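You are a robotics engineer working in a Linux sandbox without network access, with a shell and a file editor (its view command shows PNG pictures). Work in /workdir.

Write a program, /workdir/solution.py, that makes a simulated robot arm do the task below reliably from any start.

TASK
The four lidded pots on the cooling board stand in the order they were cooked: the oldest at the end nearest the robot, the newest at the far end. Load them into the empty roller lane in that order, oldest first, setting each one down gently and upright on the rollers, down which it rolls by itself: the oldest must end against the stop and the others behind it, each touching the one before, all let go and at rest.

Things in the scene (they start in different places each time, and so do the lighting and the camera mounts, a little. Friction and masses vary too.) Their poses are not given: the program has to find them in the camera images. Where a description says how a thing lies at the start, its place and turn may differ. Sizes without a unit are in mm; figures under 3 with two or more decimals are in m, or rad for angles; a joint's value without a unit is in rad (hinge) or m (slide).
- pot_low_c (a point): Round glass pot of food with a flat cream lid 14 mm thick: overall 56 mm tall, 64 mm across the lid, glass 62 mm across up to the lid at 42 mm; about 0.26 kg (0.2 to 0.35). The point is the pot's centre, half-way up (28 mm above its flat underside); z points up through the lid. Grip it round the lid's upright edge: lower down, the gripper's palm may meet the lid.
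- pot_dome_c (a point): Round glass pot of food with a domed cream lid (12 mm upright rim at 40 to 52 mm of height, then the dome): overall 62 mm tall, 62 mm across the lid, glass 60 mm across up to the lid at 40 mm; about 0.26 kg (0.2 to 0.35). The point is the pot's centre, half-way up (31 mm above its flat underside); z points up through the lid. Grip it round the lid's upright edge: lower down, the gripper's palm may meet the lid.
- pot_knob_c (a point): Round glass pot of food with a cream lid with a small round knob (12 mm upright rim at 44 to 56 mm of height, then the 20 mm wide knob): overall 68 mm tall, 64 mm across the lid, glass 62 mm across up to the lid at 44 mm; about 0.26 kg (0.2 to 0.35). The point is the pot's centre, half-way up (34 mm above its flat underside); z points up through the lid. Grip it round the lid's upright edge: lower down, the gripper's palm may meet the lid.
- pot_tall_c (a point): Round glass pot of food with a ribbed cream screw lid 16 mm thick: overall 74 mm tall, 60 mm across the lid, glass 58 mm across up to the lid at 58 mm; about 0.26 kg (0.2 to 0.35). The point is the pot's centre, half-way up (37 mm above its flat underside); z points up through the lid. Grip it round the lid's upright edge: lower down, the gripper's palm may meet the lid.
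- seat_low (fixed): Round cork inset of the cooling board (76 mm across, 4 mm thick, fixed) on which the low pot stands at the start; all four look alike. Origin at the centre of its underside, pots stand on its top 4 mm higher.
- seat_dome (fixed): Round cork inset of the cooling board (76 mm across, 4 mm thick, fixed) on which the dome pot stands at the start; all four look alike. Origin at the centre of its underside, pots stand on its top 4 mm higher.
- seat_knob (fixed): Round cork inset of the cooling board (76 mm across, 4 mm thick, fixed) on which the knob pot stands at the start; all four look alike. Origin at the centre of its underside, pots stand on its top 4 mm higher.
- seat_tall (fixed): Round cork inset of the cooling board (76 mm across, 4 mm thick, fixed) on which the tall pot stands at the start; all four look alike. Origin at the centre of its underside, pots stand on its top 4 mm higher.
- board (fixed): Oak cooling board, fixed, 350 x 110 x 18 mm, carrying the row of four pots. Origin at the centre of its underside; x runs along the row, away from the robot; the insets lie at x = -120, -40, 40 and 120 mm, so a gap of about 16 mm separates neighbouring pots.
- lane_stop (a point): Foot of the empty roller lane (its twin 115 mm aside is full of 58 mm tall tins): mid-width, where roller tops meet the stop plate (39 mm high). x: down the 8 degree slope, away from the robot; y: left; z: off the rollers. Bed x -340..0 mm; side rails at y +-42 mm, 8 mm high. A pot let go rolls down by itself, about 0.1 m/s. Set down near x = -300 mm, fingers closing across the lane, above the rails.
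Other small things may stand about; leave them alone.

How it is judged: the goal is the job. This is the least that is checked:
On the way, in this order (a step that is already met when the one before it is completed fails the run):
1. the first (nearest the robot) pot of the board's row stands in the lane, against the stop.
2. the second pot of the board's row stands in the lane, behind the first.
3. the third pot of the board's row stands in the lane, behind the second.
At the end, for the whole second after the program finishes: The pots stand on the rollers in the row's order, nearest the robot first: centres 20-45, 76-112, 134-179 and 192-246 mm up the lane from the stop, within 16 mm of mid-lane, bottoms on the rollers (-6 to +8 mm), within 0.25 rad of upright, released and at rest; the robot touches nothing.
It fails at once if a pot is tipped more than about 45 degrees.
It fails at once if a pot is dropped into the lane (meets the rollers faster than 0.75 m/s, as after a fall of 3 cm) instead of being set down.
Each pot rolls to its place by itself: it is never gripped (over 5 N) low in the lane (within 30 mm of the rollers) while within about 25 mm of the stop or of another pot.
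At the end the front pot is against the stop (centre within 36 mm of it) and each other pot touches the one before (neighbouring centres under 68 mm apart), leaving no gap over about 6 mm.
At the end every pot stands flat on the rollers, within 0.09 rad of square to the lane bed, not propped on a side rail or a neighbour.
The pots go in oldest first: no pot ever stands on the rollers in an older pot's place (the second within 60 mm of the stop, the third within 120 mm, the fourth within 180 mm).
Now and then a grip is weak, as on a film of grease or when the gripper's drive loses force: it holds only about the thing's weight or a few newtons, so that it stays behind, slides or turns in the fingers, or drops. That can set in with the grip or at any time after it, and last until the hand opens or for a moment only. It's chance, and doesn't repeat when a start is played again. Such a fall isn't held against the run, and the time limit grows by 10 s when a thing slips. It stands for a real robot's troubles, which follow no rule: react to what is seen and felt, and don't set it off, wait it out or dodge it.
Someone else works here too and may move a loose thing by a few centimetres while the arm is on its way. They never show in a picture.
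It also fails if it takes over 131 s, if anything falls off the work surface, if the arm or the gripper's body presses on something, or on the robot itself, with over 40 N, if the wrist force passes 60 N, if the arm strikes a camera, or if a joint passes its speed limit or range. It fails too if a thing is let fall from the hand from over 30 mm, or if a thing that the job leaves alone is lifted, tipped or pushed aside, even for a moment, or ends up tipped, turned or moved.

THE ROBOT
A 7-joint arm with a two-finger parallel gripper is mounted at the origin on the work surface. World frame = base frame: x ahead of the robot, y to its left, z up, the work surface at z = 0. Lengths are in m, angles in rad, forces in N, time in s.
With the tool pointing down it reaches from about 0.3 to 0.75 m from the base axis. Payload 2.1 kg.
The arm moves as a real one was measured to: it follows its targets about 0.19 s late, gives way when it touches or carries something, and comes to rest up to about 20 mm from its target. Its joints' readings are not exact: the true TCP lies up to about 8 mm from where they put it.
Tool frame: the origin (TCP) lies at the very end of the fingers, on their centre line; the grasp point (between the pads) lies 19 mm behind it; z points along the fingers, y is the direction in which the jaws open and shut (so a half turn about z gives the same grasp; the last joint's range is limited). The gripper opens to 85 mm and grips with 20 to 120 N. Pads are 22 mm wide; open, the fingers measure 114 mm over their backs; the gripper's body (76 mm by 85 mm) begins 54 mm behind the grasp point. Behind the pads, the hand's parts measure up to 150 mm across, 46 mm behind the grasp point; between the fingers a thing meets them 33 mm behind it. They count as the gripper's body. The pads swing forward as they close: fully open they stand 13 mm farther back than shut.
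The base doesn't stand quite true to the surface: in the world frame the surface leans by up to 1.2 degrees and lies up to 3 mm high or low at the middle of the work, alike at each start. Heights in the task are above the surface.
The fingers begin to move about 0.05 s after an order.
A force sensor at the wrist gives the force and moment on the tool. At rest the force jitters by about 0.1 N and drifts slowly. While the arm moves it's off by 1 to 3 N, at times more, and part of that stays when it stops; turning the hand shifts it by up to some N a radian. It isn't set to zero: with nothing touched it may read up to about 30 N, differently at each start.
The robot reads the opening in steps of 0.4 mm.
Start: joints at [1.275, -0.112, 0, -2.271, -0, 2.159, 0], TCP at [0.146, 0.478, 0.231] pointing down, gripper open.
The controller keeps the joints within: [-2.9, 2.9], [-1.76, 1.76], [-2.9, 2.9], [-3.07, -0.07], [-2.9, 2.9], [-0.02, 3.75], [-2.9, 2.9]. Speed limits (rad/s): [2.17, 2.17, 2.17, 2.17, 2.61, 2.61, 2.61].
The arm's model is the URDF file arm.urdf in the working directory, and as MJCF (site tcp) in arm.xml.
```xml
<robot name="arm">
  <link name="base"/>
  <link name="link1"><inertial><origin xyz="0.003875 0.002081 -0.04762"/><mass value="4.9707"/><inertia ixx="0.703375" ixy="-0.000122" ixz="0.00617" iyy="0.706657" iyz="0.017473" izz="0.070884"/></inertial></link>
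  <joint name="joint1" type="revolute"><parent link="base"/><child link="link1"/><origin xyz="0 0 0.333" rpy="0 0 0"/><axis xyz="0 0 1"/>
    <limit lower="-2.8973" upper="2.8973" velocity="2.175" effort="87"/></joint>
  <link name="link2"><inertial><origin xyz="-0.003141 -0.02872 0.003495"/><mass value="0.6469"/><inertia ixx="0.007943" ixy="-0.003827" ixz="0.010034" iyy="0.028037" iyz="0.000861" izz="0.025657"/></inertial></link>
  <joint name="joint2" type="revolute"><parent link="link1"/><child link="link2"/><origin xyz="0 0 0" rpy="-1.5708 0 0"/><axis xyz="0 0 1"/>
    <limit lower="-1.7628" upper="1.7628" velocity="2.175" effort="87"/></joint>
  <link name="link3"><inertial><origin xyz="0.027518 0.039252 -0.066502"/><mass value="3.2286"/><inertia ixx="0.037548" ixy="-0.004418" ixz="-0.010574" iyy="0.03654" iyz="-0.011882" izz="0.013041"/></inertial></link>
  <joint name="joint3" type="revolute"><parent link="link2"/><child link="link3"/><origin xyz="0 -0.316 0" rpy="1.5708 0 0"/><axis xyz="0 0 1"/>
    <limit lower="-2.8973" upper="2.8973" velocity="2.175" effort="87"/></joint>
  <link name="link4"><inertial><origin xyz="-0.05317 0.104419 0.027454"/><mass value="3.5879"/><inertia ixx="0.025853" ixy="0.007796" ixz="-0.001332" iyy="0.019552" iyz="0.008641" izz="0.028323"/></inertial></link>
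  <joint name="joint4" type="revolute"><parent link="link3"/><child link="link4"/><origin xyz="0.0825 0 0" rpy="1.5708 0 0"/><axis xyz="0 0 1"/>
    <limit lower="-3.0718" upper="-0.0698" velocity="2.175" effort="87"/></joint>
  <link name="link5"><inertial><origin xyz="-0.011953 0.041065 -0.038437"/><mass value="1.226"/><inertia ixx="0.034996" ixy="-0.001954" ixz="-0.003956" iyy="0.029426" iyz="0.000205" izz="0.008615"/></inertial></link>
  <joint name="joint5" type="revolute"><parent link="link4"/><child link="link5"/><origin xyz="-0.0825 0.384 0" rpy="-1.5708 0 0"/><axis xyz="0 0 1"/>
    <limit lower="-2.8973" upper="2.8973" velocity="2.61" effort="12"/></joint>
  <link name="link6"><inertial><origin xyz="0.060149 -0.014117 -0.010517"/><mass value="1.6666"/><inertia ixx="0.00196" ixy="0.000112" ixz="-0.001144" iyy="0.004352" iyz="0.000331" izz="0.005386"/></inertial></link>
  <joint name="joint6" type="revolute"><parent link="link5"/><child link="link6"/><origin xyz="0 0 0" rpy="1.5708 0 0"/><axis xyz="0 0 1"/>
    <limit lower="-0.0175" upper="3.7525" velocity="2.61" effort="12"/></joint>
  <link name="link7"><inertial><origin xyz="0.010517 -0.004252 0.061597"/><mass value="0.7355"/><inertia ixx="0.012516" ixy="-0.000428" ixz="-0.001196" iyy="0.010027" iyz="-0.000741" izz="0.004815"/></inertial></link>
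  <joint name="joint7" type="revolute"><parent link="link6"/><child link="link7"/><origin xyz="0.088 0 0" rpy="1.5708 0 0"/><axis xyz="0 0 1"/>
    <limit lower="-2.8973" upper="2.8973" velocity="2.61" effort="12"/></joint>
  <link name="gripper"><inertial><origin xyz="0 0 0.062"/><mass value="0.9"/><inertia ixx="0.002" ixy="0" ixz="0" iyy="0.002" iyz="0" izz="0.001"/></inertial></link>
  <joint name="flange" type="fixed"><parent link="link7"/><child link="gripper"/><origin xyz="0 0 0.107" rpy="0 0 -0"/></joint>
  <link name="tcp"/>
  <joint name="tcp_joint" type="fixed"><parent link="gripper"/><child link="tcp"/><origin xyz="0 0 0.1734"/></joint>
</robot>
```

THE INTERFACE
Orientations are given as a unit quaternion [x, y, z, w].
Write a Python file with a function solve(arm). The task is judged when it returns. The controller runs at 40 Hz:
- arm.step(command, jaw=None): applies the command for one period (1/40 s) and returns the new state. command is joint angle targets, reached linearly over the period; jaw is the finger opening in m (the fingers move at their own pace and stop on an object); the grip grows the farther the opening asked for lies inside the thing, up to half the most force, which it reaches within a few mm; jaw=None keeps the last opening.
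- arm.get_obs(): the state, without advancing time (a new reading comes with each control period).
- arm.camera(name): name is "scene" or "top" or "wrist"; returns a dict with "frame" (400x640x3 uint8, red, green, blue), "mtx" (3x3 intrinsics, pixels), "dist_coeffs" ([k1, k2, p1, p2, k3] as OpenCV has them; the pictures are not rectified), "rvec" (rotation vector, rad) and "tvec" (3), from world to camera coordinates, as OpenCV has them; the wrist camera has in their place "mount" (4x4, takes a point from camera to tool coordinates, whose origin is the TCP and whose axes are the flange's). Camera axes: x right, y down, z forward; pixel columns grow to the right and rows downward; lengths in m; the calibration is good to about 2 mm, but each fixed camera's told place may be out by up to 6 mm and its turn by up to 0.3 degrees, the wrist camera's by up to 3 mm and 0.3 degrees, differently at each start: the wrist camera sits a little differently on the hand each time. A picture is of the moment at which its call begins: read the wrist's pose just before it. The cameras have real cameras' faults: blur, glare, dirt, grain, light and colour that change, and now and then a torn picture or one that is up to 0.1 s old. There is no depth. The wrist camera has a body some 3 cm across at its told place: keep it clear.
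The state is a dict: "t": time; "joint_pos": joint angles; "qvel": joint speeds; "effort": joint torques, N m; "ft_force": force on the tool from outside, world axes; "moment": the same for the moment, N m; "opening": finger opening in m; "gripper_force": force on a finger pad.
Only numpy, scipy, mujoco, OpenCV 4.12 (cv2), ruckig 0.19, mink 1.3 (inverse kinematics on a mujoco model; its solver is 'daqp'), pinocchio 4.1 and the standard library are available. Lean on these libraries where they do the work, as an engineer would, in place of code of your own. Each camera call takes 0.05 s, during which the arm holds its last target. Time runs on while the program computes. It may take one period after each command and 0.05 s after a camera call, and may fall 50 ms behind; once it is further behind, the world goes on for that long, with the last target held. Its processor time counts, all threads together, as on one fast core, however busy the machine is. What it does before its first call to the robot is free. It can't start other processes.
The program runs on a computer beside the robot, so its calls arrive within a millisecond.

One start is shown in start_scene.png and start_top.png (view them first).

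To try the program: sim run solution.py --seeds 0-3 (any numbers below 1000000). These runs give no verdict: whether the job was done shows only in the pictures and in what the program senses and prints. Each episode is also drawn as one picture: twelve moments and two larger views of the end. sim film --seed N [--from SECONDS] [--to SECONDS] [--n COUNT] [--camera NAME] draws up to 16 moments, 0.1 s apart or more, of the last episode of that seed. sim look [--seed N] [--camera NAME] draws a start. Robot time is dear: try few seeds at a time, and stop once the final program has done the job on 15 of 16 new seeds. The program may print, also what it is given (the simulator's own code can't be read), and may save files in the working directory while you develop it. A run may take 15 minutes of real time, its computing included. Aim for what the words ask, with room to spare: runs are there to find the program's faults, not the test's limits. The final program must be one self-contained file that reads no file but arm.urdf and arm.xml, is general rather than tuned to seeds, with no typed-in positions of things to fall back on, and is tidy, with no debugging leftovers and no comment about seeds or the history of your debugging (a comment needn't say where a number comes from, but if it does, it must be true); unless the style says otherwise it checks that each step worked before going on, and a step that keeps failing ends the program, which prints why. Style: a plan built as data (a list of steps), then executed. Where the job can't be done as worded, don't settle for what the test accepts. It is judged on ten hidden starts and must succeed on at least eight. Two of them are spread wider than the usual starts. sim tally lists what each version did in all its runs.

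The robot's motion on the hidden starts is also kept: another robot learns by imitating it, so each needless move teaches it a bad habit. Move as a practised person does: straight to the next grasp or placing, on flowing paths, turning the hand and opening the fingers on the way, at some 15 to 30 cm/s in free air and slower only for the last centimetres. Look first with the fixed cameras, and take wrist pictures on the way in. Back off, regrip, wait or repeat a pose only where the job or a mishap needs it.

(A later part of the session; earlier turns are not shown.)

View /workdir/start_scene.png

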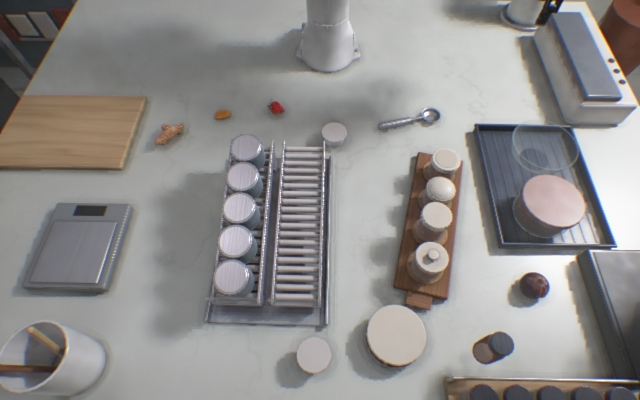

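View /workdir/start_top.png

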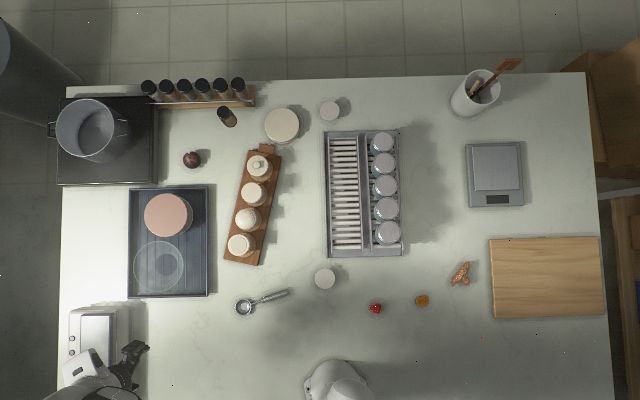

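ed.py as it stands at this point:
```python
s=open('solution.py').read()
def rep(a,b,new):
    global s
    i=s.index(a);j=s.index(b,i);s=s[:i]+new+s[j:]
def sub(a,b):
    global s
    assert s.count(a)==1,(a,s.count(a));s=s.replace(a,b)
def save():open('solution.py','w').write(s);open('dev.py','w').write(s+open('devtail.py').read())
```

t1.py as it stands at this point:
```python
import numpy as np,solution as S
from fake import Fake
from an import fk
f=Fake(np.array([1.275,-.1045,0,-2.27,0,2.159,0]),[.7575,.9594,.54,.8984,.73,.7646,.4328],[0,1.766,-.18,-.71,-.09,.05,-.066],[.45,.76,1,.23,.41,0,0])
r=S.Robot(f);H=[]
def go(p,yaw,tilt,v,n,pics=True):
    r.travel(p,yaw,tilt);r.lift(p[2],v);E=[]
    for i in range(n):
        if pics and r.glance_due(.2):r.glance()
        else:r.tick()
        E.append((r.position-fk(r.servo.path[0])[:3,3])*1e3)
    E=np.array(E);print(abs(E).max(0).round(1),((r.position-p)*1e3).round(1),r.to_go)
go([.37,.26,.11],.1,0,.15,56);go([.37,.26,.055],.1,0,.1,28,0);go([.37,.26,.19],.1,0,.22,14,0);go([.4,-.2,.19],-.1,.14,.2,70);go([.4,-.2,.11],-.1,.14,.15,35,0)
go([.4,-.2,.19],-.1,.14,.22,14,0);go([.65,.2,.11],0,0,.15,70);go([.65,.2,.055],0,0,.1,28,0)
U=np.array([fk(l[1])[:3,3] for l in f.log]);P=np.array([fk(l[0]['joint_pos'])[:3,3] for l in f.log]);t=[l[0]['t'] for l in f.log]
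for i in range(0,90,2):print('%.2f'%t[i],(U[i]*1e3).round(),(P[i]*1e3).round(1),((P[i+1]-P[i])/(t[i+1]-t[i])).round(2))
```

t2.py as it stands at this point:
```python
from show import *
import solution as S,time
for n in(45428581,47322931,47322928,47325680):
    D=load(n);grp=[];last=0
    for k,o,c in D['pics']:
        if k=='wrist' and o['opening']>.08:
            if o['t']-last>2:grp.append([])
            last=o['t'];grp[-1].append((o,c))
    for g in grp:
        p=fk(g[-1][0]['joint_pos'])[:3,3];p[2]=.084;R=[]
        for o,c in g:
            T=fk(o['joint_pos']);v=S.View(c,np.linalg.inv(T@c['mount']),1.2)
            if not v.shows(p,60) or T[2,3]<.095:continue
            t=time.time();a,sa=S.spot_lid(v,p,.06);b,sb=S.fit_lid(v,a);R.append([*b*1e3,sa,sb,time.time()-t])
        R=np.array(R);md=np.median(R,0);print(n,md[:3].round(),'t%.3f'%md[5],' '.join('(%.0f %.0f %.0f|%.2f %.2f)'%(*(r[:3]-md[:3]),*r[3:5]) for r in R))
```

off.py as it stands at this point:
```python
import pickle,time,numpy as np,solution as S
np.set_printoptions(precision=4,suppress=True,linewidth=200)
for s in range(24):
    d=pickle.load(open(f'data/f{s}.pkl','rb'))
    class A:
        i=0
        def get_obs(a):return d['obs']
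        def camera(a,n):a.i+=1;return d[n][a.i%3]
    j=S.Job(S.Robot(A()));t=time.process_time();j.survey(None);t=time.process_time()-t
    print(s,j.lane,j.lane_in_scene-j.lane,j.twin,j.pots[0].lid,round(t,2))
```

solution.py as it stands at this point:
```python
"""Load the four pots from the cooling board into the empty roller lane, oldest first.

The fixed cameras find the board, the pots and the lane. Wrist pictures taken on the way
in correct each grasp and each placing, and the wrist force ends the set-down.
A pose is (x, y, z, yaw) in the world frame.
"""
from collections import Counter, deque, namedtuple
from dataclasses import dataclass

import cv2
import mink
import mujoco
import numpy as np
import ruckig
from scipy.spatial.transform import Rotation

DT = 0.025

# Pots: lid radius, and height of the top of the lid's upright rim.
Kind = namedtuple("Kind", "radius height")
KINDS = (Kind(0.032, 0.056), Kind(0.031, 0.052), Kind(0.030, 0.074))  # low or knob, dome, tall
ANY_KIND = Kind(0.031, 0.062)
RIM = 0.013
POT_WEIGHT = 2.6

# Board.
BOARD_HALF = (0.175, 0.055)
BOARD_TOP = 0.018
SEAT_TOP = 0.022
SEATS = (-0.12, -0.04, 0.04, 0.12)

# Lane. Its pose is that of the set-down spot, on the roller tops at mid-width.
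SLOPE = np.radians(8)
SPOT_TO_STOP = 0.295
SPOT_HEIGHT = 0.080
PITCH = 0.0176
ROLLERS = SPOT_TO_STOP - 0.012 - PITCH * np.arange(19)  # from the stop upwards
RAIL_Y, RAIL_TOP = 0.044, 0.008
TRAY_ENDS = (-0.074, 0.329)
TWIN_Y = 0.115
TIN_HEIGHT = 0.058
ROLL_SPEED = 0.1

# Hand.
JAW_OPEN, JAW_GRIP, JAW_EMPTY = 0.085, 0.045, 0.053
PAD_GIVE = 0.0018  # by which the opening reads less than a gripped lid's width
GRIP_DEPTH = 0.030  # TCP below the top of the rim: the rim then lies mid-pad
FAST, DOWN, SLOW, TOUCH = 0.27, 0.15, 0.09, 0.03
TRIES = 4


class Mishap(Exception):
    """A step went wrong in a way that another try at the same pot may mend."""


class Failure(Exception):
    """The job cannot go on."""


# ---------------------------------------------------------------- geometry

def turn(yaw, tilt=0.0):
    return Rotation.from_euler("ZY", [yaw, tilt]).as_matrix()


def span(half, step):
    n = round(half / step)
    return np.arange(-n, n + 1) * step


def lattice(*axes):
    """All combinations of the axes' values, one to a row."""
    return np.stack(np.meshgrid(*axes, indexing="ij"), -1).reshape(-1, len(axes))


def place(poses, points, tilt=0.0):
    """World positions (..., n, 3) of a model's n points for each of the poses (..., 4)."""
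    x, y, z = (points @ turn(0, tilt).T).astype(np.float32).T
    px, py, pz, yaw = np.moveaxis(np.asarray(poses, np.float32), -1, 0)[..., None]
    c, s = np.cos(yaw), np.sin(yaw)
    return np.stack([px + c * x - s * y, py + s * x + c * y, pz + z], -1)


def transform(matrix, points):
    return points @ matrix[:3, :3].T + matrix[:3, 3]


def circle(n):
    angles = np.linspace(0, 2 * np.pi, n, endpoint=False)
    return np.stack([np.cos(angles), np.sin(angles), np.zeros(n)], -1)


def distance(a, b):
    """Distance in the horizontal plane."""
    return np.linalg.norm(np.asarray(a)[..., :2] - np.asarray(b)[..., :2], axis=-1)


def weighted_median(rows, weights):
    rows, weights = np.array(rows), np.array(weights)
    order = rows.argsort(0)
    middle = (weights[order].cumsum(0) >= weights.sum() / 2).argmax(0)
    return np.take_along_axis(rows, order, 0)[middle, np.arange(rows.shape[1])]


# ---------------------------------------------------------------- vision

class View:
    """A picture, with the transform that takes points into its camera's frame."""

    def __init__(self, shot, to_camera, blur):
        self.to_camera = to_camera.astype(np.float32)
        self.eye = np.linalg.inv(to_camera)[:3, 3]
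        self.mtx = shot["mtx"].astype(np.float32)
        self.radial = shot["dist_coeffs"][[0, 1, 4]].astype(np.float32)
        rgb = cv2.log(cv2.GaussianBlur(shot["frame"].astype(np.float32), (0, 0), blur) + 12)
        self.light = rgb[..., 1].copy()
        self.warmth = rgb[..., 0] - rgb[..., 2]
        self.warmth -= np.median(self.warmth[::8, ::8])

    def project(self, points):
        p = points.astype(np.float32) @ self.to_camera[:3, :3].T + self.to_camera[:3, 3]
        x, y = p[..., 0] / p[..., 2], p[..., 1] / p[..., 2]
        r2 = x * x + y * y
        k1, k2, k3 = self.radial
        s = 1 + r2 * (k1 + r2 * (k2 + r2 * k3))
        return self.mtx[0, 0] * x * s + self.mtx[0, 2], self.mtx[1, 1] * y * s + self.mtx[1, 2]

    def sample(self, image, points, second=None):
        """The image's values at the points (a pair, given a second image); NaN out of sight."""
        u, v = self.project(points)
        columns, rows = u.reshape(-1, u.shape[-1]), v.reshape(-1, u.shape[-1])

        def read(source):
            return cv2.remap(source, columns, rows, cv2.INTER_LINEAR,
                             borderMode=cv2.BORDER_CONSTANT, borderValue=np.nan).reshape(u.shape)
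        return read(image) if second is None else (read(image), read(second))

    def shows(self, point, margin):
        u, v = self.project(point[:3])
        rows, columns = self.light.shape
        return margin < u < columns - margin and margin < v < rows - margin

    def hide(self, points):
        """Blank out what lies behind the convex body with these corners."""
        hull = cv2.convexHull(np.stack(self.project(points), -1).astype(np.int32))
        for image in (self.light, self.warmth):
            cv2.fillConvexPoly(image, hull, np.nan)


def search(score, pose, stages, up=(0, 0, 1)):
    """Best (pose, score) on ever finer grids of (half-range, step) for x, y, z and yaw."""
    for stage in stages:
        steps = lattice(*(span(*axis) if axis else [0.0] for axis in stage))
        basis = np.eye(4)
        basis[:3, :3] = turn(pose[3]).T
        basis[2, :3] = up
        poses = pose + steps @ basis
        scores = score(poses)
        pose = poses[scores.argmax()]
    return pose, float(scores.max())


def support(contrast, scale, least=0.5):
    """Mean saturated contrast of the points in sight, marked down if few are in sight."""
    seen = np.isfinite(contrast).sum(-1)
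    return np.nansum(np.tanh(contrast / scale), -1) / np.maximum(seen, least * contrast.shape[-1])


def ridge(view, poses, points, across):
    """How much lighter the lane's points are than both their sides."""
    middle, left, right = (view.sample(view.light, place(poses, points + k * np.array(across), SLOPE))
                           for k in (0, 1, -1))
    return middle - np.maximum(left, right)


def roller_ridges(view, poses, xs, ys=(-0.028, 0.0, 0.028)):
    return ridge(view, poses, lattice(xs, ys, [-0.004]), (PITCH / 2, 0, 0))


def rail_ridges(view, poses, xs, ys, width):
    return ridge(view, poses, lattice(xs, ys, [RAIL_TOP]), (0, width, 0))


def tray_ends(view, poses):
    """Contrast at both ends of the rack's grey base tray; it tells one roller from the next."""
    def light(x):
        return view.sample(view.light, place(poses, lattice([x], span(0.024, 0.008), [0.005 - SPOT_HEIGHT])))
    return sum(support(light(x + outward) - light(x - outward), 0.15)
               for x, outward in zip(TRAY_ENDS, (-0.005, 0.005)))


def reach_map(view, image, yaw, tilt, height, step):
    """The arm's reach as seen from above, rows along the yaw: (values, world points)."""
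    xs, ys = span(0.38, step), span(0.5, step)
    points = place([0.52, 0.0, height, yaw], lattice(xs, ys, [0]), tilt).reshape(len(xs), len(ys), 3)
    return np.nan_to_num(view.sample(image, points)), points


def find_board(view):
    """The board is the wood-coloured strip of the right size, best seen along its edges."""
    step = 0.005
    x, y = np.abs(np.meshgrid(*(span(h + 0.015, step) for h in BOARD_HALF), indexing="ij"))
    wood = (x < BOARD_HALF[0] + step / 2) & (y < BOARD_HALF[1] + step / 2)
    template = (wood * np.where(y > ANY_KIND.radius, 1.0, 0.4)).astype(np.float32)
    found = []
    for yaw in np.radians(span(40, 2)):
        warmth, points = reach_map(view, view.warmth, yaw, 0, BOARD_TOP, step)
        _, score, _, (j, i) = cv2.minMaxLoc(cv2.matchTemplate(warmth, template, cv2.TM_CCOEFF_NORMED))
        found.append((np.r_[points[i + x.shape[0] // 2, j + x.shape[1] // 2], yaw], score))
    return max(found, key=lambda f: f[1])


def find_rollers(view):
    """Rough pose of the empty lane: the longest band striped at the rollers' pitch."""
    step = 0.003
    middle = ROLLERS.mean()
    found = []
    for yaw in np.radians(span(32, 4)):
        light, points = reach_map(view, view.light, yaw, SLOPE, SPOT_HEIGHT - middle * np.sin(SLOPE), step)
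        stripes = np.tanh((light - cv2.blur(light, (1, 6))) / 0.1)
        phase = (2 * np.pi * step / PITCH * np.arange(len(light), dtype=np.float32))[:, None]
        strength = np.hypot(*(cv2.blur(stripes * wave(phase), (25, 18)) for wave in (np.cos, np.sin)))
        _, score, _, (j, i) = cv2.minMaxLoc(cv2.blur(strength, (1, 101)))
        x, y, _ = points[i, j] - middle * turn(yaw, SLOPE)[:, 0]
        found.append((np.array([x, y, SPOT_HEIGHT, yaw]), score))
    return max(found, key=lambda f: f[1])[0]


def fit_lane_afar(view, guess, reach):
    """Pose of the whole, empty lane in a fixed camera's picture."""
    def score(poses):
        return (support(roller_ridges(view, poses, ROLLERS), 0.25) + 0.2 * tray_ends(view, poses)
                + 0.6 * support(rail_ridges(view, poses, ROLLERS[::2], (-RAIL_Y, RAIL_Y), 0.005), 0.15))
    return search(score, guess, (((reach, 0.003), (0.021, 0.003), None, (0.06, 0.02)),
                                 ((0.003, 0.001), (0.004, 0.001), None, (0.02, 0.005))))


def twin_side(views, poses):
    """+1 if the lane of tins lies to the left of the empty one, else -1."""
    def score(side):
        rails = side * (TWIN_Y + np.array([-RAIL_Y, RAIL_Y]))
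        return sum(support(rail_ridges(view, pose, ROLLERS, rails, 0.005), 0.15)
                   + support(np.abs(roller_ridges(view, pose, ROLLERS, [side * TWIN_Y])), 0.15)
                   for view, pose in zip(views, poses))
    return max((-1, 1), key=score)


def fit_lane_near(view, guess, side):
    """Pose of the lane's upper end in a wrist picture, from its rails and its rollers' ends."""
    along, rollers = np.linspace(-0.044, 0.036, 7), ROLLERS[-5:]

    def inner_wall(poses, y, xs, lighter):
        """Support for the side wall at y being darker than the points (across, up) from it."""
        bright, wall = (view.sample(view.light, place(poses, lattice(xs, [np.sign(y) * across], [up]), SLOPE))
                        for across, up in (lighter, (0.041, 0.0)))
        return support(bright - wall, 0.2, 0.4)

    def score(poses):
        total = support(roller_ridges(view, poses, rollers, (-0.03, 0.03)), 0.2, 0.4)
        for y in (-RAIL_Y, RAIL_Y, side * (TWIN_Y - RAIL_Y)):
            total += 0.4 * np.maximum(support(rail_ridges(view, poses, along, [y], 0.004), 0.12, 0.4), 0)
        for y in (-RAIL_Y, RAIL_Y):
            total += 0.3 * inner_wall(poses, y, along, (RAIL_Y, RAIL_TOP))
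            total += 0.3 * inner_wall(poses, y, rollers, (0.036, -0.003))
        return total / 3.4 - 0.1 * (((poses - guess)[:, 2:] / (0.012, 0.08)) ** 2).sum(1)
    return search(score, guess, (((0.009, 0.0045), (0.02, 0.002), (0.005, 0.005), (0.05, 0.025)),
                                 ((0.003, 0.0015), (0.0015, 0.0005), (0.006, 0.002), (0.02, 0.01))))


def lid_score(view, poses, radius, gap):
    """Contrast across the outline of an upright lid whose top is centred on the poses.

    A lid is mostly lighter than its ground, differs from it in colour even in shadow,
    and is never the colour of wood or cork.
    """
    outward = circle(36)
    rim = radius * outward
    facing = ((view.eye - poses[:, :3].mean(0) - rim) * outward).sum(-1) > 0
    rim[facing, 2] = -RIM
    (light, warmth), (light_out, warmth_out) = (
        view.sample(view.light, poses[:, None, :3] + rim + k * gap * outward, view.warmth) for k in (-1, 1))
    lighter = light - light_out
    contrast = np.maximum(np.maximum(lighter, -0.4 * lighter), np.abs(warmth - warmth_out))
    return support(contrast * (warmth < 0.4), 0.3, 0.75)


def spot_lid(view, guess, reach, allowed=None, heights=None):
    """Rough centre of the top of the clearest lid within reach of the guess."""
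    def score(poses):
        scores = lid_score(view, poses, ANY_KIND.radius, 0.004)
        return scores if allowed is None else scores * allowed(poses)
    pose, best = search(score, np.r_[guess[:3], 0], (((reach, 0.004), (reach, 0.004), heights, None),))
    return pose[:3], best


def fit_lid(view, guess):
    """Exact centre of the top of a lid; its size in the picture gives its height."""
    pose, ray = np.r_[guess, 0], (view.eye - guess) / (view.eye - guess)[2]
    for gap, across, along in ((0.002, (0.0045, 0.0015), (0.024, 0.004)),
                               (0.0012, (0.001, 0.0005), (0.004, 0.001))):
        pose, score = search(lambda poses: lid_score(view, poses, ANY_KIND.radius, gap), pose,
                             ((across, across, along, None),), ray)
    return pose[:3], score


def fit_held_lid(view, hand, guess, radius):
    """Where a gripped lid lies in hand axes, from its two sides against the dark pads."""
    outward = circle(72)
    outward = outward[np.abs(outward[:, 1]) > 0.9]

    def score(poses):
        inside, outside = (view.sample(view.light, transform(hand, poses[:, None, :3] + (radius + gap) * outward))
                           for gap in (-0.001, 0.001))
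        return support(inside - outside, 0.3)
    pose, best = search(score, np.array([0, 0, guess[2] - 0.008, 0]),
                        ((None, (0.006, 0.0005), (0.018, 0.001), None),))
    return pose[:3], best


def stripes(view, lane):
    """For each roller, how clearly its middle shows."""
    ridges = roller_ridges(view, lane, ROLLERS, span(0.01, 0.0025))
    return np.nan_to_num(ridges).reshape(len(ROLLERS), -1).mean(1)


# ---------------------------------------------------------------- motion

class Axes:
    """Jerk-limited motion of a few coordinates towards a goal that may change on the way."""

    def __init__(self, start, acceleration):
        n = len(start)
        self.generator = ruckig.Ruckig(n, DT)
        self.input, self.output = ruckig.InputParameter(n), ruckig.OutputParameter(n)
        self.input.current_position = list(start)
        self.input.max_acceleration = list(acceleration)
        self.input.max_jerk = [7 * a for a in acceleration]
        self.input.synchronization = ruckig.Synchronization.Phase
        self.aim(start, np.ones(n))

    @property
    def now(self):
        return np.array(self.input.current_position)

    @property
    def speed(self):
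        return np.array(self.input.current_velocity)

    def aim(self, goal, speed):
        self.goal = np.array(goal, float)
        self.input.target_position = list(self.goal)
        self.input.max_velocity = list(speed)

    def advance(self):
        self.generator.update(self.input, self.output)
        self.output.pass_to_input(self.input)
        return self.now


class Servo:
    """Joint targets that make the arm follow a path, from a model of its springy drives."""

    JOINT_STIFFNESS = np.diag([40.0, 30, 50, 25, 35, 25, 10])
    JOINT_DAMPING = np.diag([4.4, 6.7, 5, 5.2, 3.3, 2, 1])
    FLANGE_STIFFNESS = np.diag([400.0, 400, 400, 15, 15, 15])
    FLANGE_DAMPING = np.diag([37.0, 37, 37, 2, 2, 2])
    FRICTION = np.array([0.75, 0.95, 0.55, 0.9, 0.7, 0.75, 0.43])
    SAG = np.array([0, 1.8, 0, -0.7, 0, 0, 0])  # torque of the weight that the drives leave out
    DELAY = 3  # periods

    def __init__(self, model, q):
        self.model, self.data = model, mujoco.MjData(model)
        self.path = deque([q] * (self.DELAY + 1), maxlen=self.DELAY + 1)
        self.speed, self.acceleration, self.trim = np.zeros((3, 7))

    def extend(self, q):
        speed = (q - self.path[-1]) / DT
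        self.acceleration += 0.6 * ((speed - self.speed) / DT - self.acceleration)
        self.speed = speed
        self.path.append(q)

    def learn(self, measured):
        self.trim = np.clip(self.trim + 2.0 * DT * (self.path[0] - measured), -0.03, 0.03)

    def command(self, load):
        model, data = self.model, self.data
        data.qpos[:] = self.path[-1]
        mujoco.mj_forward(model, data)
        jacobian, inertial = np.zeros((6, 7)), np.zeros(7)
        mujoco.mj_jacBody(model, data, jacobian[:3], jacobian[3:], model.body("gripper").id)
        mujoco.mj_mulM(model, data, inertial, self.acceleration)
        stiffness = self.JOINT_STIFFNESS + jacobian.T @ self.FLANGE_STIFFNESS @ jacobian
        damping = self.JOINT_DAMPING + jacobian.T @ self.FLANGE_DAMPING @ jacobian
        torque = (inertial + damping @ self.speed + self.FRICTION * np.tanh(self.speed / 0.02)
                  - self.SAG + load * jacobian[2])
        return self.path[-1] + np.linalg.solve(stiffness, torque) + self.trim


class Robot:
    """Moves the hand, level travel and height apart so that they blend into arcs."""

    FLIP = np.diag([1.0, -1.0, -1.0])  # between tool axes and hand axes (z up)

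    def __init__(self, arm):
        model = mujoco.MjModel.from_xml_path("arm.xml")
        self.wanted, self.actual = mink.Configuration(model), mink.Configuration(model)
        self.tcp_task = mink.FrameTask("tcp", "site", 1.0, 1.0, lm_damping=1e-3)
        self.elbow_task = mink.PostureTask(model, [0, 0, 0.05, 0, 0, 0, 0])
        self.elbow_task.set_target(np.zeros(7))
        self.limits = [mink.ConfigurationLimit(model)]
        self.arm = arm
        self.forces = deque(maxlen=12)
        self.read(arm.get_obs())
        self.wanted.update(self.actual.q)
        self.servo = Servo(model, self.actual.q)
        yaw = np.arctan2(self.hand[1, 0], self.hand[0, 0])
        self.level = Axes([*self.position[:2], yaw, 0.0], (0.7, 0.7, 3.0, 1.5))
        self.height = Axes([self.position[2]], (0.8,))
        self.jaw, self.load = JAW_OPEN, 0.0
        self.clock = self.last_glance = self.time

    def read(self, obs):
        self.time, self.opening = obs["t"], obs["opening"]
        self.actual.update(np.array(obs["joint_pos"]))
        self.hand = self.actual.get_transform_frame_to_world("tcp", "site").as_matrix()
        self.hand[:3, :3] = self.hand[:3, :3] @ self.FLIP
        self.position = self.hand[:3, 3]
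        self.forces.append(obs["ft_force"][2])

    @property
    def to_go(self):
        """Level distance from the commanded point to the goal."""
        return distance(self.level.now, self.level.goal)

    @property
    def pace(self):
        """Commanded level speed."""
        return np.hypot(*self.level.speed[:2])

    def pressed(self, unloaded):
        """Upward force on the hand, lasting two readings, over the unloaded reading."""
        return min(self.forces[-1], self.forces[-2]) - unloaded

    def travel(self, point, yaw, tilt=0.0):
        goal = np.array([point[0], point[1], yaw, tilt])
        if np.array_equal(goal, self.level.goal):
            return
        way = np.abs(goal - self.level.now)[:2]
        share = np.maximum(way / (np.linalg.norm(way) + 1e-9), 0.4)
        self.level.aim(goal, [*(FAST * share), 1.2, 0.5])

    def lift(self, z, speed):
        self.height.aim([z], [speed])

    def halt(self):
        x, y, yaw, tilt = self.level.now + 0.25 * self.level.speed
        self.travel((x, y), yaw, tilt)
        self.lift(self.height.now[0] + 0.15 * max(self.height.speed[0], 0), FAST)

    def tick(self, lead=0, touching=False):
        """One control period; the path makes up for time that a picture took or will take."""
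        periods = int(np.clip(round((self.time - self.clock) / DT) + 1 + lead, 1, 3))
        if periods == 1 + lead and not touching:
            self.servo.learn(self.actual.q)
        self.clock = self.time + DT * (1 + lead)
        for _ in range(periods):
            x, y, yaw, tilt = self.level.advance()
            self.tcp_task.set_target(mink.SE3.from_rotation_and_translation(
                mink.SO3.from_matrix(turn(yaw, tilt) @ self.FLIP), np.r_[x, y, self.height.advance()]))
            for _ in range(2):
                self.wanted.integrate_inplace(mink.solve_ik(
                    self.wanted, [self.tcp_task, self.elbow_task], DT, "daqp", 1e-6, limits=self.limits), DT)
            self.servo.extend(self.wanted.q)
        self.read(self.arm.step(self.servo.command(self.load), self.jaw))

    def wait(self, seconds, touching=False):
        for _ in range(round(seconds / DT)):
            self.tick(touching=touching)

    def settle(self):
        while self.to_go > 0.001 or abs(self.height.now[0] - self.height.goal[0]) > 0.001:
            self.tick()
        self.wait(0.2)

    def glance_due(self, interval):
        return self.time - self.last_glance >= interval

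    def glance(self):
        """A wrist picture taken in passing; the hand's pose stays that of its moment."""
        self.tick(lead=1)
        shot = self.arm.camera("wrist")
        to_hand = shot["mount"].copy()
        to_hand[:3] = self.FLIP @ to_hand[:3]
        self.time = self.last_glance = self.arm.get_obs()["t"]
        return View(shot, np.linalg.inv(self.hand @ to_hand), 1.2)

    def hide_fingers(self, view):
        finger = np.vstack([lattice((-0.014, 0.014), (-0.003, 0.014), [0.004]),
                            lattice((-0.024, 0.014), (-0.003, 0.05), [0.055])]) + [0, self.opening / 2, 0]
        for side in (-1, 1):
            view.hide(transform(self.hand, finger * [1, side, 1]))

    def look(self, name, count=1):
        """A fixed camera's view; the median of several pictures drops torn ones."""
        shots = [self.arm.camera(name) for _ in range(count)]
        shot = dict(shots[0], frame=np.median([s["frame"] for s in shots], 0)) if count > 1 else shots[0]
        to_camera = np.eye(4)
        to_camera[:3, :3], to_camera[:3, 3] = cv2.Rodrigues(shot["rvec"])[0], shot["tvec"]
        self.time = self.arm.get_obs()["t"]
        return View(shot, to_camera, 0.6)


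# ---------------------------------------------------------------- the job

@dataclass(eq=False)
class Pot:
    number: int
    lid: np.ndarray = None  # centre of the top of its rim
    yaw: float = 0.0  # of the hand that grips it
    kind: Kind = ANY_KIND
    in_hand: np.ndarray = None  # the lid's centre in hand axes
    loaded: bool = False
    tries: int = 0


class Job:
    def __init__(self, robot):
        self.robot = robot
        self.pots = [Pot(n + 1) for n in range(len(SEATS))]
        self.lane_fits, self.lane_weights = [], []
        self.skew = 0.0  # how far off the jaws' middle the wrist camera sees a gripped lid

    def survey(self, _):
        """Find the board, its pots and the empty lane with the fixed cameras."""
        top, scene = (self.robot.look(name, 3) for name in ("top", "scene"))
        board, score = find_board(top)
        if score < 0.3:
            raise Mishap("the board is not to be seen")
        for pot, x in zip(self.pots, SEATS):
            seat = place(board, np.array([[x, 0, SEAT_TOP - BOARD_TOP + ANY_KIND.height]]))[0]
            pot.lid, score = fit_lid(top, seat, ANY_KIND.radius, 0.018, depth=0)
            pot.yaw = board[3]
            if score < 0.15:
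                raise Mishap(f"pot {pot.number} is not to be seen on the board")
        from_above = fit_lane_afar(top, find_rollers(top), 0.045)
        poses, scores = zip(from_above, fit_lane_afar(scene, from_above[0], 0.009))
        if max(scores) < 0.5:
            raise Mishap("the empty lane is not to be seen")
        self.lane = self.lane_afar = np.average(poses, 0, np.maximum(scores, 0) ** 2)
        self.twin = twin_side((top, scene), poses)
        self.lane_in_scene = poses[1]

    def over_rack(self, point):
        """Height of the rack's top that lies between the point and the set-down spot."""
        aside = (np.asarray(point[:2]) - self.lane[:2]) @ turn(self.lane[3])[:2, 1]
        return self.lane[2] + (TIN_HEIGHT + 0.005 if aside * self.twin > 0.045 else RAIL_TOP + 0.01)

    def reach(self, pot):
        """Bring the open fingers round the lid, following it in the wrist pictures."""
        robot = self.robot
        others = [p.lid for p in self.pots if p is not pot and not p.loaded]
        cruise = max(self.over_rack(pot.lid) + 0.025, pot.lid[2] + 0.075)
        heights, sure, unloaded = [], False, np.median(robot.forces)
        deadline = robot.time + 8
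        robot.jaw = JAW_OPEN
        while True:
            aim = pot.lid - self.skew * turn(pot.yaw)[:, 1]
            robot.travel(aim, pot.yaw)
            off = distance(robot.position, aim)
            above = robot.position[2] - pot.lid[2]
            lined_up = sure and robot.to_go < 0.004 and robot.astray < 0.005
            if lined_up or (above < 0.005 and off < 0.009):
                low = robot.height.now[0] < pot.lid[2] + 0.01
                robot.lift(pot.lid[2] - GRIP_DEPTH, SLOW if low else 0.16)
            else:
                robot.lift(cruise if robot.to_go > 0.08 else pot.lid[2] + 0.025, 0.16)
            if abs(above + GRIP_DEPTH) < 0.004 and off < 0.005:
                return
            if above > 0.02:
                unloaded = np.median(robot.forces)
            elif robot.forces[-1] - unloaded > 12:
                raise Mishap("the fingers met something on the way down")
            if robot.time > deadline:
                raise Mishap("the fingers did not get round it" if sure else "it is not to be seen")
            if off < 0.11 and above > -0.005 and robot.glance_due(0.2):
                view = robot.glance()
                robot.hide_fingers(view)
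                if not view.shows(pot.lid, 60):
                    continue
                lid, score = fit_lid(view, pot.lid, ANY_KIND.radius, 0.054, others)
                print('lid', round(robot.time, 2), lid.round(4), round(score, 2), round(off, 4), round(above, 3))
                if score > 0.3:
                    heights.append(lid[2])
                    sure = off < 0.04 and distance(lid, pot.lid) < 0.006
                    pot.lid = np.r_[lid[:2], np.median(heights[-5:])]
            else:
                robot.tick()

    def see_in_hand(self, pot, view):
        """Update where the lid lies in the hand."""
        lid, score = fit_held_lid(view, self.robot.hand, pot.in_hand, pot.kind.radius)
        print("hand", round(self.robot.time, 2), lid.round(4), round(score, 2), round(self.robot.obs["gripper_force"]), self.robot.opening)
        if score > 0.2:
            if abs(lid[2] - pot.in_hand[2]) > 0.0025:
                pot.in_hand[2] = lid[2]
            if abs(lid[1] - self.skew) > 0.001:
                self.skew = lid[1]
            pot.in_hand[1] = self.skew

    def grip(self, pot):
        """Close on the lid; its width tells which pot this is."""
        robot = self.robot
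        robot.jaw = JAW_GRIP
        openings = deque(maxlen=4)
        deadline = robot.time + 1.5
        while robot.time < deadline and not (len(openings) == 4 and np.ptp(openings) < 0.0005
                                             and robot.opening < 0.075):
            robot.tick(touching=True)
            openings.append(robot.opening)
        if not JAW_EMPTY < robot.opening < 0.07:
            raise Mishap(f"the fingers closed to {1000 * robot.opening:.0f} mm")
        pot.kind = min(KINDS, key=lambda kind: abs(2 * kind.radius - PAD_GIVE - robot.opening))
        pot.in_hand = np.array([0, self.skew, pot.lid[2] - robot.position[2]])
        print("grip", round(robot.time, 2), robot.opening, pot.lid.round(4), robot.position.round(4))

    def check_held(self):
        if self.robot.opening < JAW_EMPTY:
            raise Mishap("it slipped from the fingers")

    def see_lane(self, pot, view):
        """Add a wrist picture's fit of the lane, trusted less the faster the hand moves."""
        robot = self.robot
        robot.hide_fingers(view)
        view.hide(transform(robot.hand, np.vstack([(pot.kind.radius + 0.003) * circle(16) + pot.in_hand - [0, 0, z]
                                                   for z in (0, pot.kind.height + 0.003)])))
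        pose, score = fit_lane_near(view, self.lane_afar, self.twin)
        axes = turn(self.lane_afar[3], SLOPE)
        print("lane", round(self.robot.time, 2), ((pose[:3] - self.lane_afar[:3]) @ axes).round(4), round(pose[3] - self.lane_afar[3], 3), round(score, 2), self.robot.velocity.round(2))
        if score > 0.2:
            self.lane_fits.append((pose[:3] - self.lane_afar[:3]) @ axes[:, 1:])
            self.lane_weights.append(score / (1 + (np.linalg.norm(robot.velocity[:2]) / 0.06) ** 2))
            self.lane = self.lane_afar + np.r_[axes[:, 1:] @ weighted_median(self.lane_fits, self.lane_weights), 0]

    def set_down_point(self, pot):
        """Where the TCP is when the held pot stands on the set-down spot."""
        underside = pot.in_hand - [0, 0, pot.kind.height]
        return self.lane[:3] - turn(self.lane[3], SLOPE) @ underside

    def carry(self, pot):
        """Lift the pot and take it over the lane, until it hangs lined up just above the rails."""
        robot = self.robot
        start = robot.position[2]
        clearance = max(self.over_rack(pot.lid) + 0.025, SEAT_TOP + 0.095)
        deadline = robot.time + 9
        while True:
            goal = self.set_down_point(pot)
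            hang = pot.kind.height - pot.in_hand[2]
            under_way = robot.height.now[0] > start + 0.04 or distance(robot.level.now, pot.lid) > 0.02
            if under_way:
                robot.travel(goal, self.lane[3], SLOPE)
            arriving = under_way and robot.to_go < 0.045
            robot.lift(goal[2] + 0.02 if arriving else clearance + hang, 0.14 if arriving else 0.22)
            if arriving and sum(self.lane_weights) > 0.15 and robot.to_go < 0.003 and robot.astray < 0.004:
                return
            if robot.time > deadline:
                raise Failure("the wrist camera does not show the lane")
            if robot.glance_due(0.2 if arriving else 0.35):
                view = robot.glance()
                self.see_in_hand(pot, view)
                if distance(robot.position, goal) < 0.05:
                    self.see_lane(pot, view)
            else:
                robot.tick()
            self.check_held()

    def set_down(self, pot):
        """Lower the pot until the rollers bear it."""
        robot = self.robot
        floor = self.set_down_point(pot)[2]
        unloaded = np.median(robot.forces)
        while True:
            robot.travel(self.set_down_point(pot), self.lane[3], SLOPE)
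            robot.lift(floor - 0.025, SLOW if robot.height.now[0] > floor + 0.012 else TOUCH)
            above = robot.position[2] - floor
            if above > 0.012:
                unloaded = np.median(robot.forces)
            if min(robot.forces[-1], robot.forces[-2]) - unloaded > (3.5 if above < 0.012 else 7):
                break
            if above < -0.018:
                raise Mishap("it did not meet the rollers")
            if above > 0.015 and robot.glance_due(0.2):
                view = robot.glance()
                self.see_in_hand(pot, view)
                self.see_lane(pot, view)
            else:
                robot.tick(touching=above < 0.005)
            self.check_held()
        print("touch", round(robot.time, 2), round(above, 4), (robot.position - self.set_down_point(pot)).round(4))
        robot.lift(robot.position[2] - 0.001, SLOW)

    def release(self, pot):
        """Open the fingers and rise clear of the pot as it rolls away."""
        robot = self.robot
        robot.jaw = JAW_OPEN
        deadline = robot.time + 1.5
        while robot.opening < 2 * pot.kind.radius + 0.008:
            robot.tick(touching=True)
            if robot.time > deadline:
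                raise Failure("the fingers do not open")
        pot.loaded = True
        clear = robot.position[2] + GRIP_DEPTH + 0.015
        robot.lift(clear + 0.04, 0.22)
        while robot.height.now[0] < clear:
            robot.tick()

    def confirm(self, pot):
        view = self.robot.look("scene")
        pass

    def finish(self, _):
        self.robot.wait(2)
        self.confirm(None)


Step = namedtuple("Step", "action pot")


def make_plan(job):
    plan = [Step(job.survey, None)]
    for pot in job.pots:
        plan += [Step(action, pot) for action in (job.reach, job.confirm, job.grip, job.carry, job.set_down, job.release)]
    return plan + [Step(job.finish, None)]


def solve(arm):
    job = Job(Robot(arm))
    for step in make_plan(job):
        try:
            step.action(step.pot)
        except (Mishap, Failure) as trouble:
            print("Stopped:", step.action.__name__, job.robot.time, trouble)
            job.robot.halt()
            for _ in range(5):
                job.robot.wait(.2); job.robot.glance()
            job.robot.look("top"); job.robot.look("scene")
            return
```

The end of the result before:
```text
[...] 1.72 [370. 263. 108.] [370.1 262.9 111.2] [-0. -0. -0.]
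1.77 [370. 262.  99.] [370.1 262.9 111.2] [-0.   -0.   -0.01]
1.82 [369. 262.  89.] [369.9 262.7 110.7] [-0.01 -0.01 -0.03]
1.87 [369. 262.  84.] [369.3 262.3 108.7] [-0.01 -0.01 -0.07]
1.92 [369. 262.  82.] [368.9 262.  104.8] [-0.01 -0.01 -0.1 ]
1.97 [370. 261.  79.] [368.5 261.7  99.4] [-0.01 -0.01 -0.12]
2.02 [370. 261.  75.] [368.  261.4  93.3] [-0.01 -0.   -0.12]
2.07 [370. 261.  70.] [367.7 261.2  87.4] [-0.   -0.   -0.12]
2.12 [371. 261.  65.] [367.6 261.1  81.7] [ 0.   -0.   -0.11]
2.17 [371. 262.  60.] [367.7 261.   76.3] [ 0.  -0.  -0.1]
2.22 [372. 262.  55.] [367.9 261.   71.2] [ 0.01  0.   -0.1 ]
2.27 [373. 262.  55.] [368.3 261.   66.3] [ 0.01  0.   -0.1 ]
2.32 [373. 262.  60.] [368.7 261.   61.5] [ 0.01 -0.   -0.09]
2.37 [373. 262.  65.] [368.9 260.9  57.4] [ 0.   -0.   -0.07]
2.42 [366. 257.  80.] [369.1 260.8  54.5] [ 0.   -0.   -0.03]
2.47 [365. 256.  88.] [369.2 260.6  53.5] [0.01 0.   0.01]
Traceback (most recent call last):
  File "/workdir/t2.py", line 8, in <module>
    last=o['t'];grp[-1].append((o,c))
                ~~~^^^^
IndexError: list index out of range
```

```bash
cd /workdir; python - <<'E'
from ed import *
sub("    DELAY = 3  # periods\n","    DELAY = 2.6  # periods\n")
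sub("deque([q] * (self.DELAY + 1), maxlen=self.DELAY + 1)","deque([q] * 4, maxlen=4)")
sub("        self.trim = np.clip(self.trim + 2.0 * DT * (self.path[0] - measured), -0.03, 0.03)","        due = self.path[0] + (3 - self.DELAY) * (self.path[1] - self.path[0])\n        self.trim = np.clip(self.trim + 2.5 * DT * (due - measured), -0.03, 0.03)")
sub("        self.servo = Servo(model, self.actual.q)\n","")
sub("        self.jaw, self.load = JAW_OPEN, 0.0\n","        self.servo = Servo(model, self.next_joints())\n        self.jaw, self.load = JAW_OPEN, 0.0\n")
rep("            x, y, yaw, tilt = self.level.advance()","        self.read(self.arm.step","            self.servo.extend(self.next_joints())\n")
sub("    def tick(self",'''    def next_joints(self):
        x, y, yaw, tilt = self.level.advance()
        self.tcp_task.set_target(mink.SE3.from_rotation_and_translation(
            mink.SO3.from_matrix(turn(yaw, tilt) @ self.FLIP), np.r_[x, y, self.height.advance()]))
        for _ in range(2):
            self.wanted.integrate_inplace(mink.solve_ik(
                self.wanted, [self.tcp_task, self.elbow_task], DT, "daqp", 1e-6, limits=self.limits), DT)
        return self.wanted.q

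    def tick(self''')
save()
E
python t1.py | head -11; sed -i 's/last=0/last=-9/' t2.py; python t2.py; python off.py | cut -c1-130 | head -24
```

```text
[3.7 4.6 2.8] [1.4 0.9 0.6] 1.2412670766236366e-16
[1.5 1.2 2.7] [-0.6 -0.   3.7] 1.5700924586837752e-16
[0.5 0.4 2.8] [  -0.2    0.2 -113.7] 1.5700924586837752e-16
[1.7 5.6 6.9] [-0.6  2.4 -0.5] 0.0006762769313629
[1.2 2.3 3.4] [ 0.4  1.4 -2.4] 5.551115123125783e-17
[0.8 1.3 2.4] [  0.1   0.1 -61.7] 5.551115123125783e-17
[3.7 6.6 7.5] [-0.4 -0.2 -1.1] 0.00028933607278768637
[1.1 1.8 1.9] [-0.6 -0.   4.3] 2.618455766672135e-16
0.02 [145. 476. 233.] [145.6 477.9 228. ] [-0.   -0.   -0.01]
0.08 [149. 472. 229.] [145.6 477.8 227.7] [-0.   -0.   -0.01]
0.13 [154. 464. 223.] [145.6 477.7 227.5] [ 0.01  0.   -0.01]
45428581 [372. 265.  85.] t0.005 (0 -2 -1|0.83 0.50) (0 1 1|0.93 0.69) (-1 -0 1|0.93 0.74) (-0 0 0|0.94 0.75) (0 -0 0|0.95 0.77) (-1 0 0|0.95 0.78)
45428581 [456. 267.  84.] t0.005 (0 -2 6|0.67 0.45) (-0 -0 0|0.95 0.74) (0 0 -2|0.92 0.77) (-1 0 -0|0.94 0.80)
45428581 [533. 277.  77.] t0.005 (2 -1 1|0.68 0.46) (1 -0 -1|0.85 0.63) (0 -0 0|0.87 0.68) (-0 0 0|0.89 0.73) (-0 0 0|0.88 0.72) (-0 0 0|0.88 0.72)
47322931 [440. 225.  95.] t0.005 (5 3 -6|0.70 0.42) (-0 0 1|0.88 0.72) (0 0 0|0.78 0.73) (-1 -0 -1|0.83 0.75) (0 -0 0|0.79 0.72) (-0 -0 0|0.81 0.74)
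47322931 [516. 206.  85.] t0.005 (2 -2 0|0.68 0.50) (0 -1 3|0.93 0.77) (-0 0 0|0.90 0.79) (0 -0 0|0.94 0.85) (-0 0 1|0.93 0.81) (-0 1 0|0.90 0.78)
47322931 [594. 188.  84.] t0.005 (2 -3 -1|0.70 0.49) (-0 -1 2|0.94 0.77) (0 0 0|0.91 0.78) (0 -0 -1|0.93 0.83) (0 0 0|0.92 0.80) (-0 0 0|0.87 0.76)
47322931 [674. 169.  76.] t0.004 (2 -2 0|0.57 0.35) (1 -1 0|0.79 0.60) (1 -0 -1|0.74 0.63) (-0 0 -1|0.81 0.71) (-0 0 0|0.70 0.60) (-0 0 1|0.76 0.67) (0 0 -1|0.74 0.60)
47322928 [375. 209.  93.] t0.005 (-3 4 7|0.67 0.43) (1 -0 -1|0.87 0.59) (0 0 1|0.87 0.75) (0 0 -1|0.87 0.75) (-3 -3 -2|0.92 0.79) (0 -0 0|0.92 0.79) (-0 0 1|0.88 0.74)
47322928 [452. 194.  82.] t0.005 (3 -1 -1|0.68 0.47) (-0 -0 2|0.90 0.69) (-0 0 1|0.92 0.77) (0 1 -1|0.89 0.78)
47322928 [530. 175.  73.] t0.005 (4 1 -3|0.59 0.36) (1 -1 0|0.79 0.55) (0 -0 1|0.90 0.75) (-0 -0 0|0.80 0.64) (-0 0 0|0.83 0.65) (-1 0 1|0.84 0.65)
47322928 [606. 160.  81.] t0.005 (2 -3 0|0.61 0.40) (0 -1 1|0.90 0.71) (0 0 0|0.83 0.70) (-0 0 0|0.88 0.77) (-0 -0 0|0.85 0.73) (-0 0 0|0.85 0.73)
47325680 [403. 187.  78.] t0.005 (-3 2 5|0.72 0.51) (1 0 0|0.94 0.74) (-0 -0 0|0.93 0.78) (0 0 -0|0.94 0.82) (0 -0 -0|0.94 0.81) (-0 -0 -4|0.89 0.75)
47325680 [484. 183.  94.] t0.005 (2 3 -4|0.67 0.40) (1 -1 -0|0.93 0.75) (-0 0 0|0.88 0.78) (-0 -0 -0|0.92 0.84) (0 0 0|0.89 0.80) (-1 -0 2|0.87 0.78)
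47325680 [562. 178.  83.] t0.005 (2 -0 -5|0.62 0.37) (0 -1 1|0.96 0.79) (-0 0 0|0.94 0.81) (-1 0 0|0.95 0.83)
47325680 [642. 175.  83.] t0.005 (3 -3 -3|0.75 0.47) (0 -1 0|0.90 0.76) (0 0 0|0.85 0.73) (-0 0 0|0.89 0.80) (-1 1 -1|0.89 0.80)
Traceback (most recent call last):
  File "/workdir/off.py", line 9, in <module>
    j=S.Job(S.Robot(A()));t=time.process_time();j.survey(None);t=time.process_time()-t
                                                ~~~~~~~~^^^^^^
  File "/workdir/solution.py", line 545, in survey
    pot.lid, score = fit_lid(top, seat, ANY_KIND.radius, 0.018, depth=0)
                     ~~~~~~~^^^^^^^^^^^^^^^^^^^^^^^^^^^^^^^^^^^^^^^^^^^^
TypeError: fit_lid() got an unexpected keyword argument 'depth'
```

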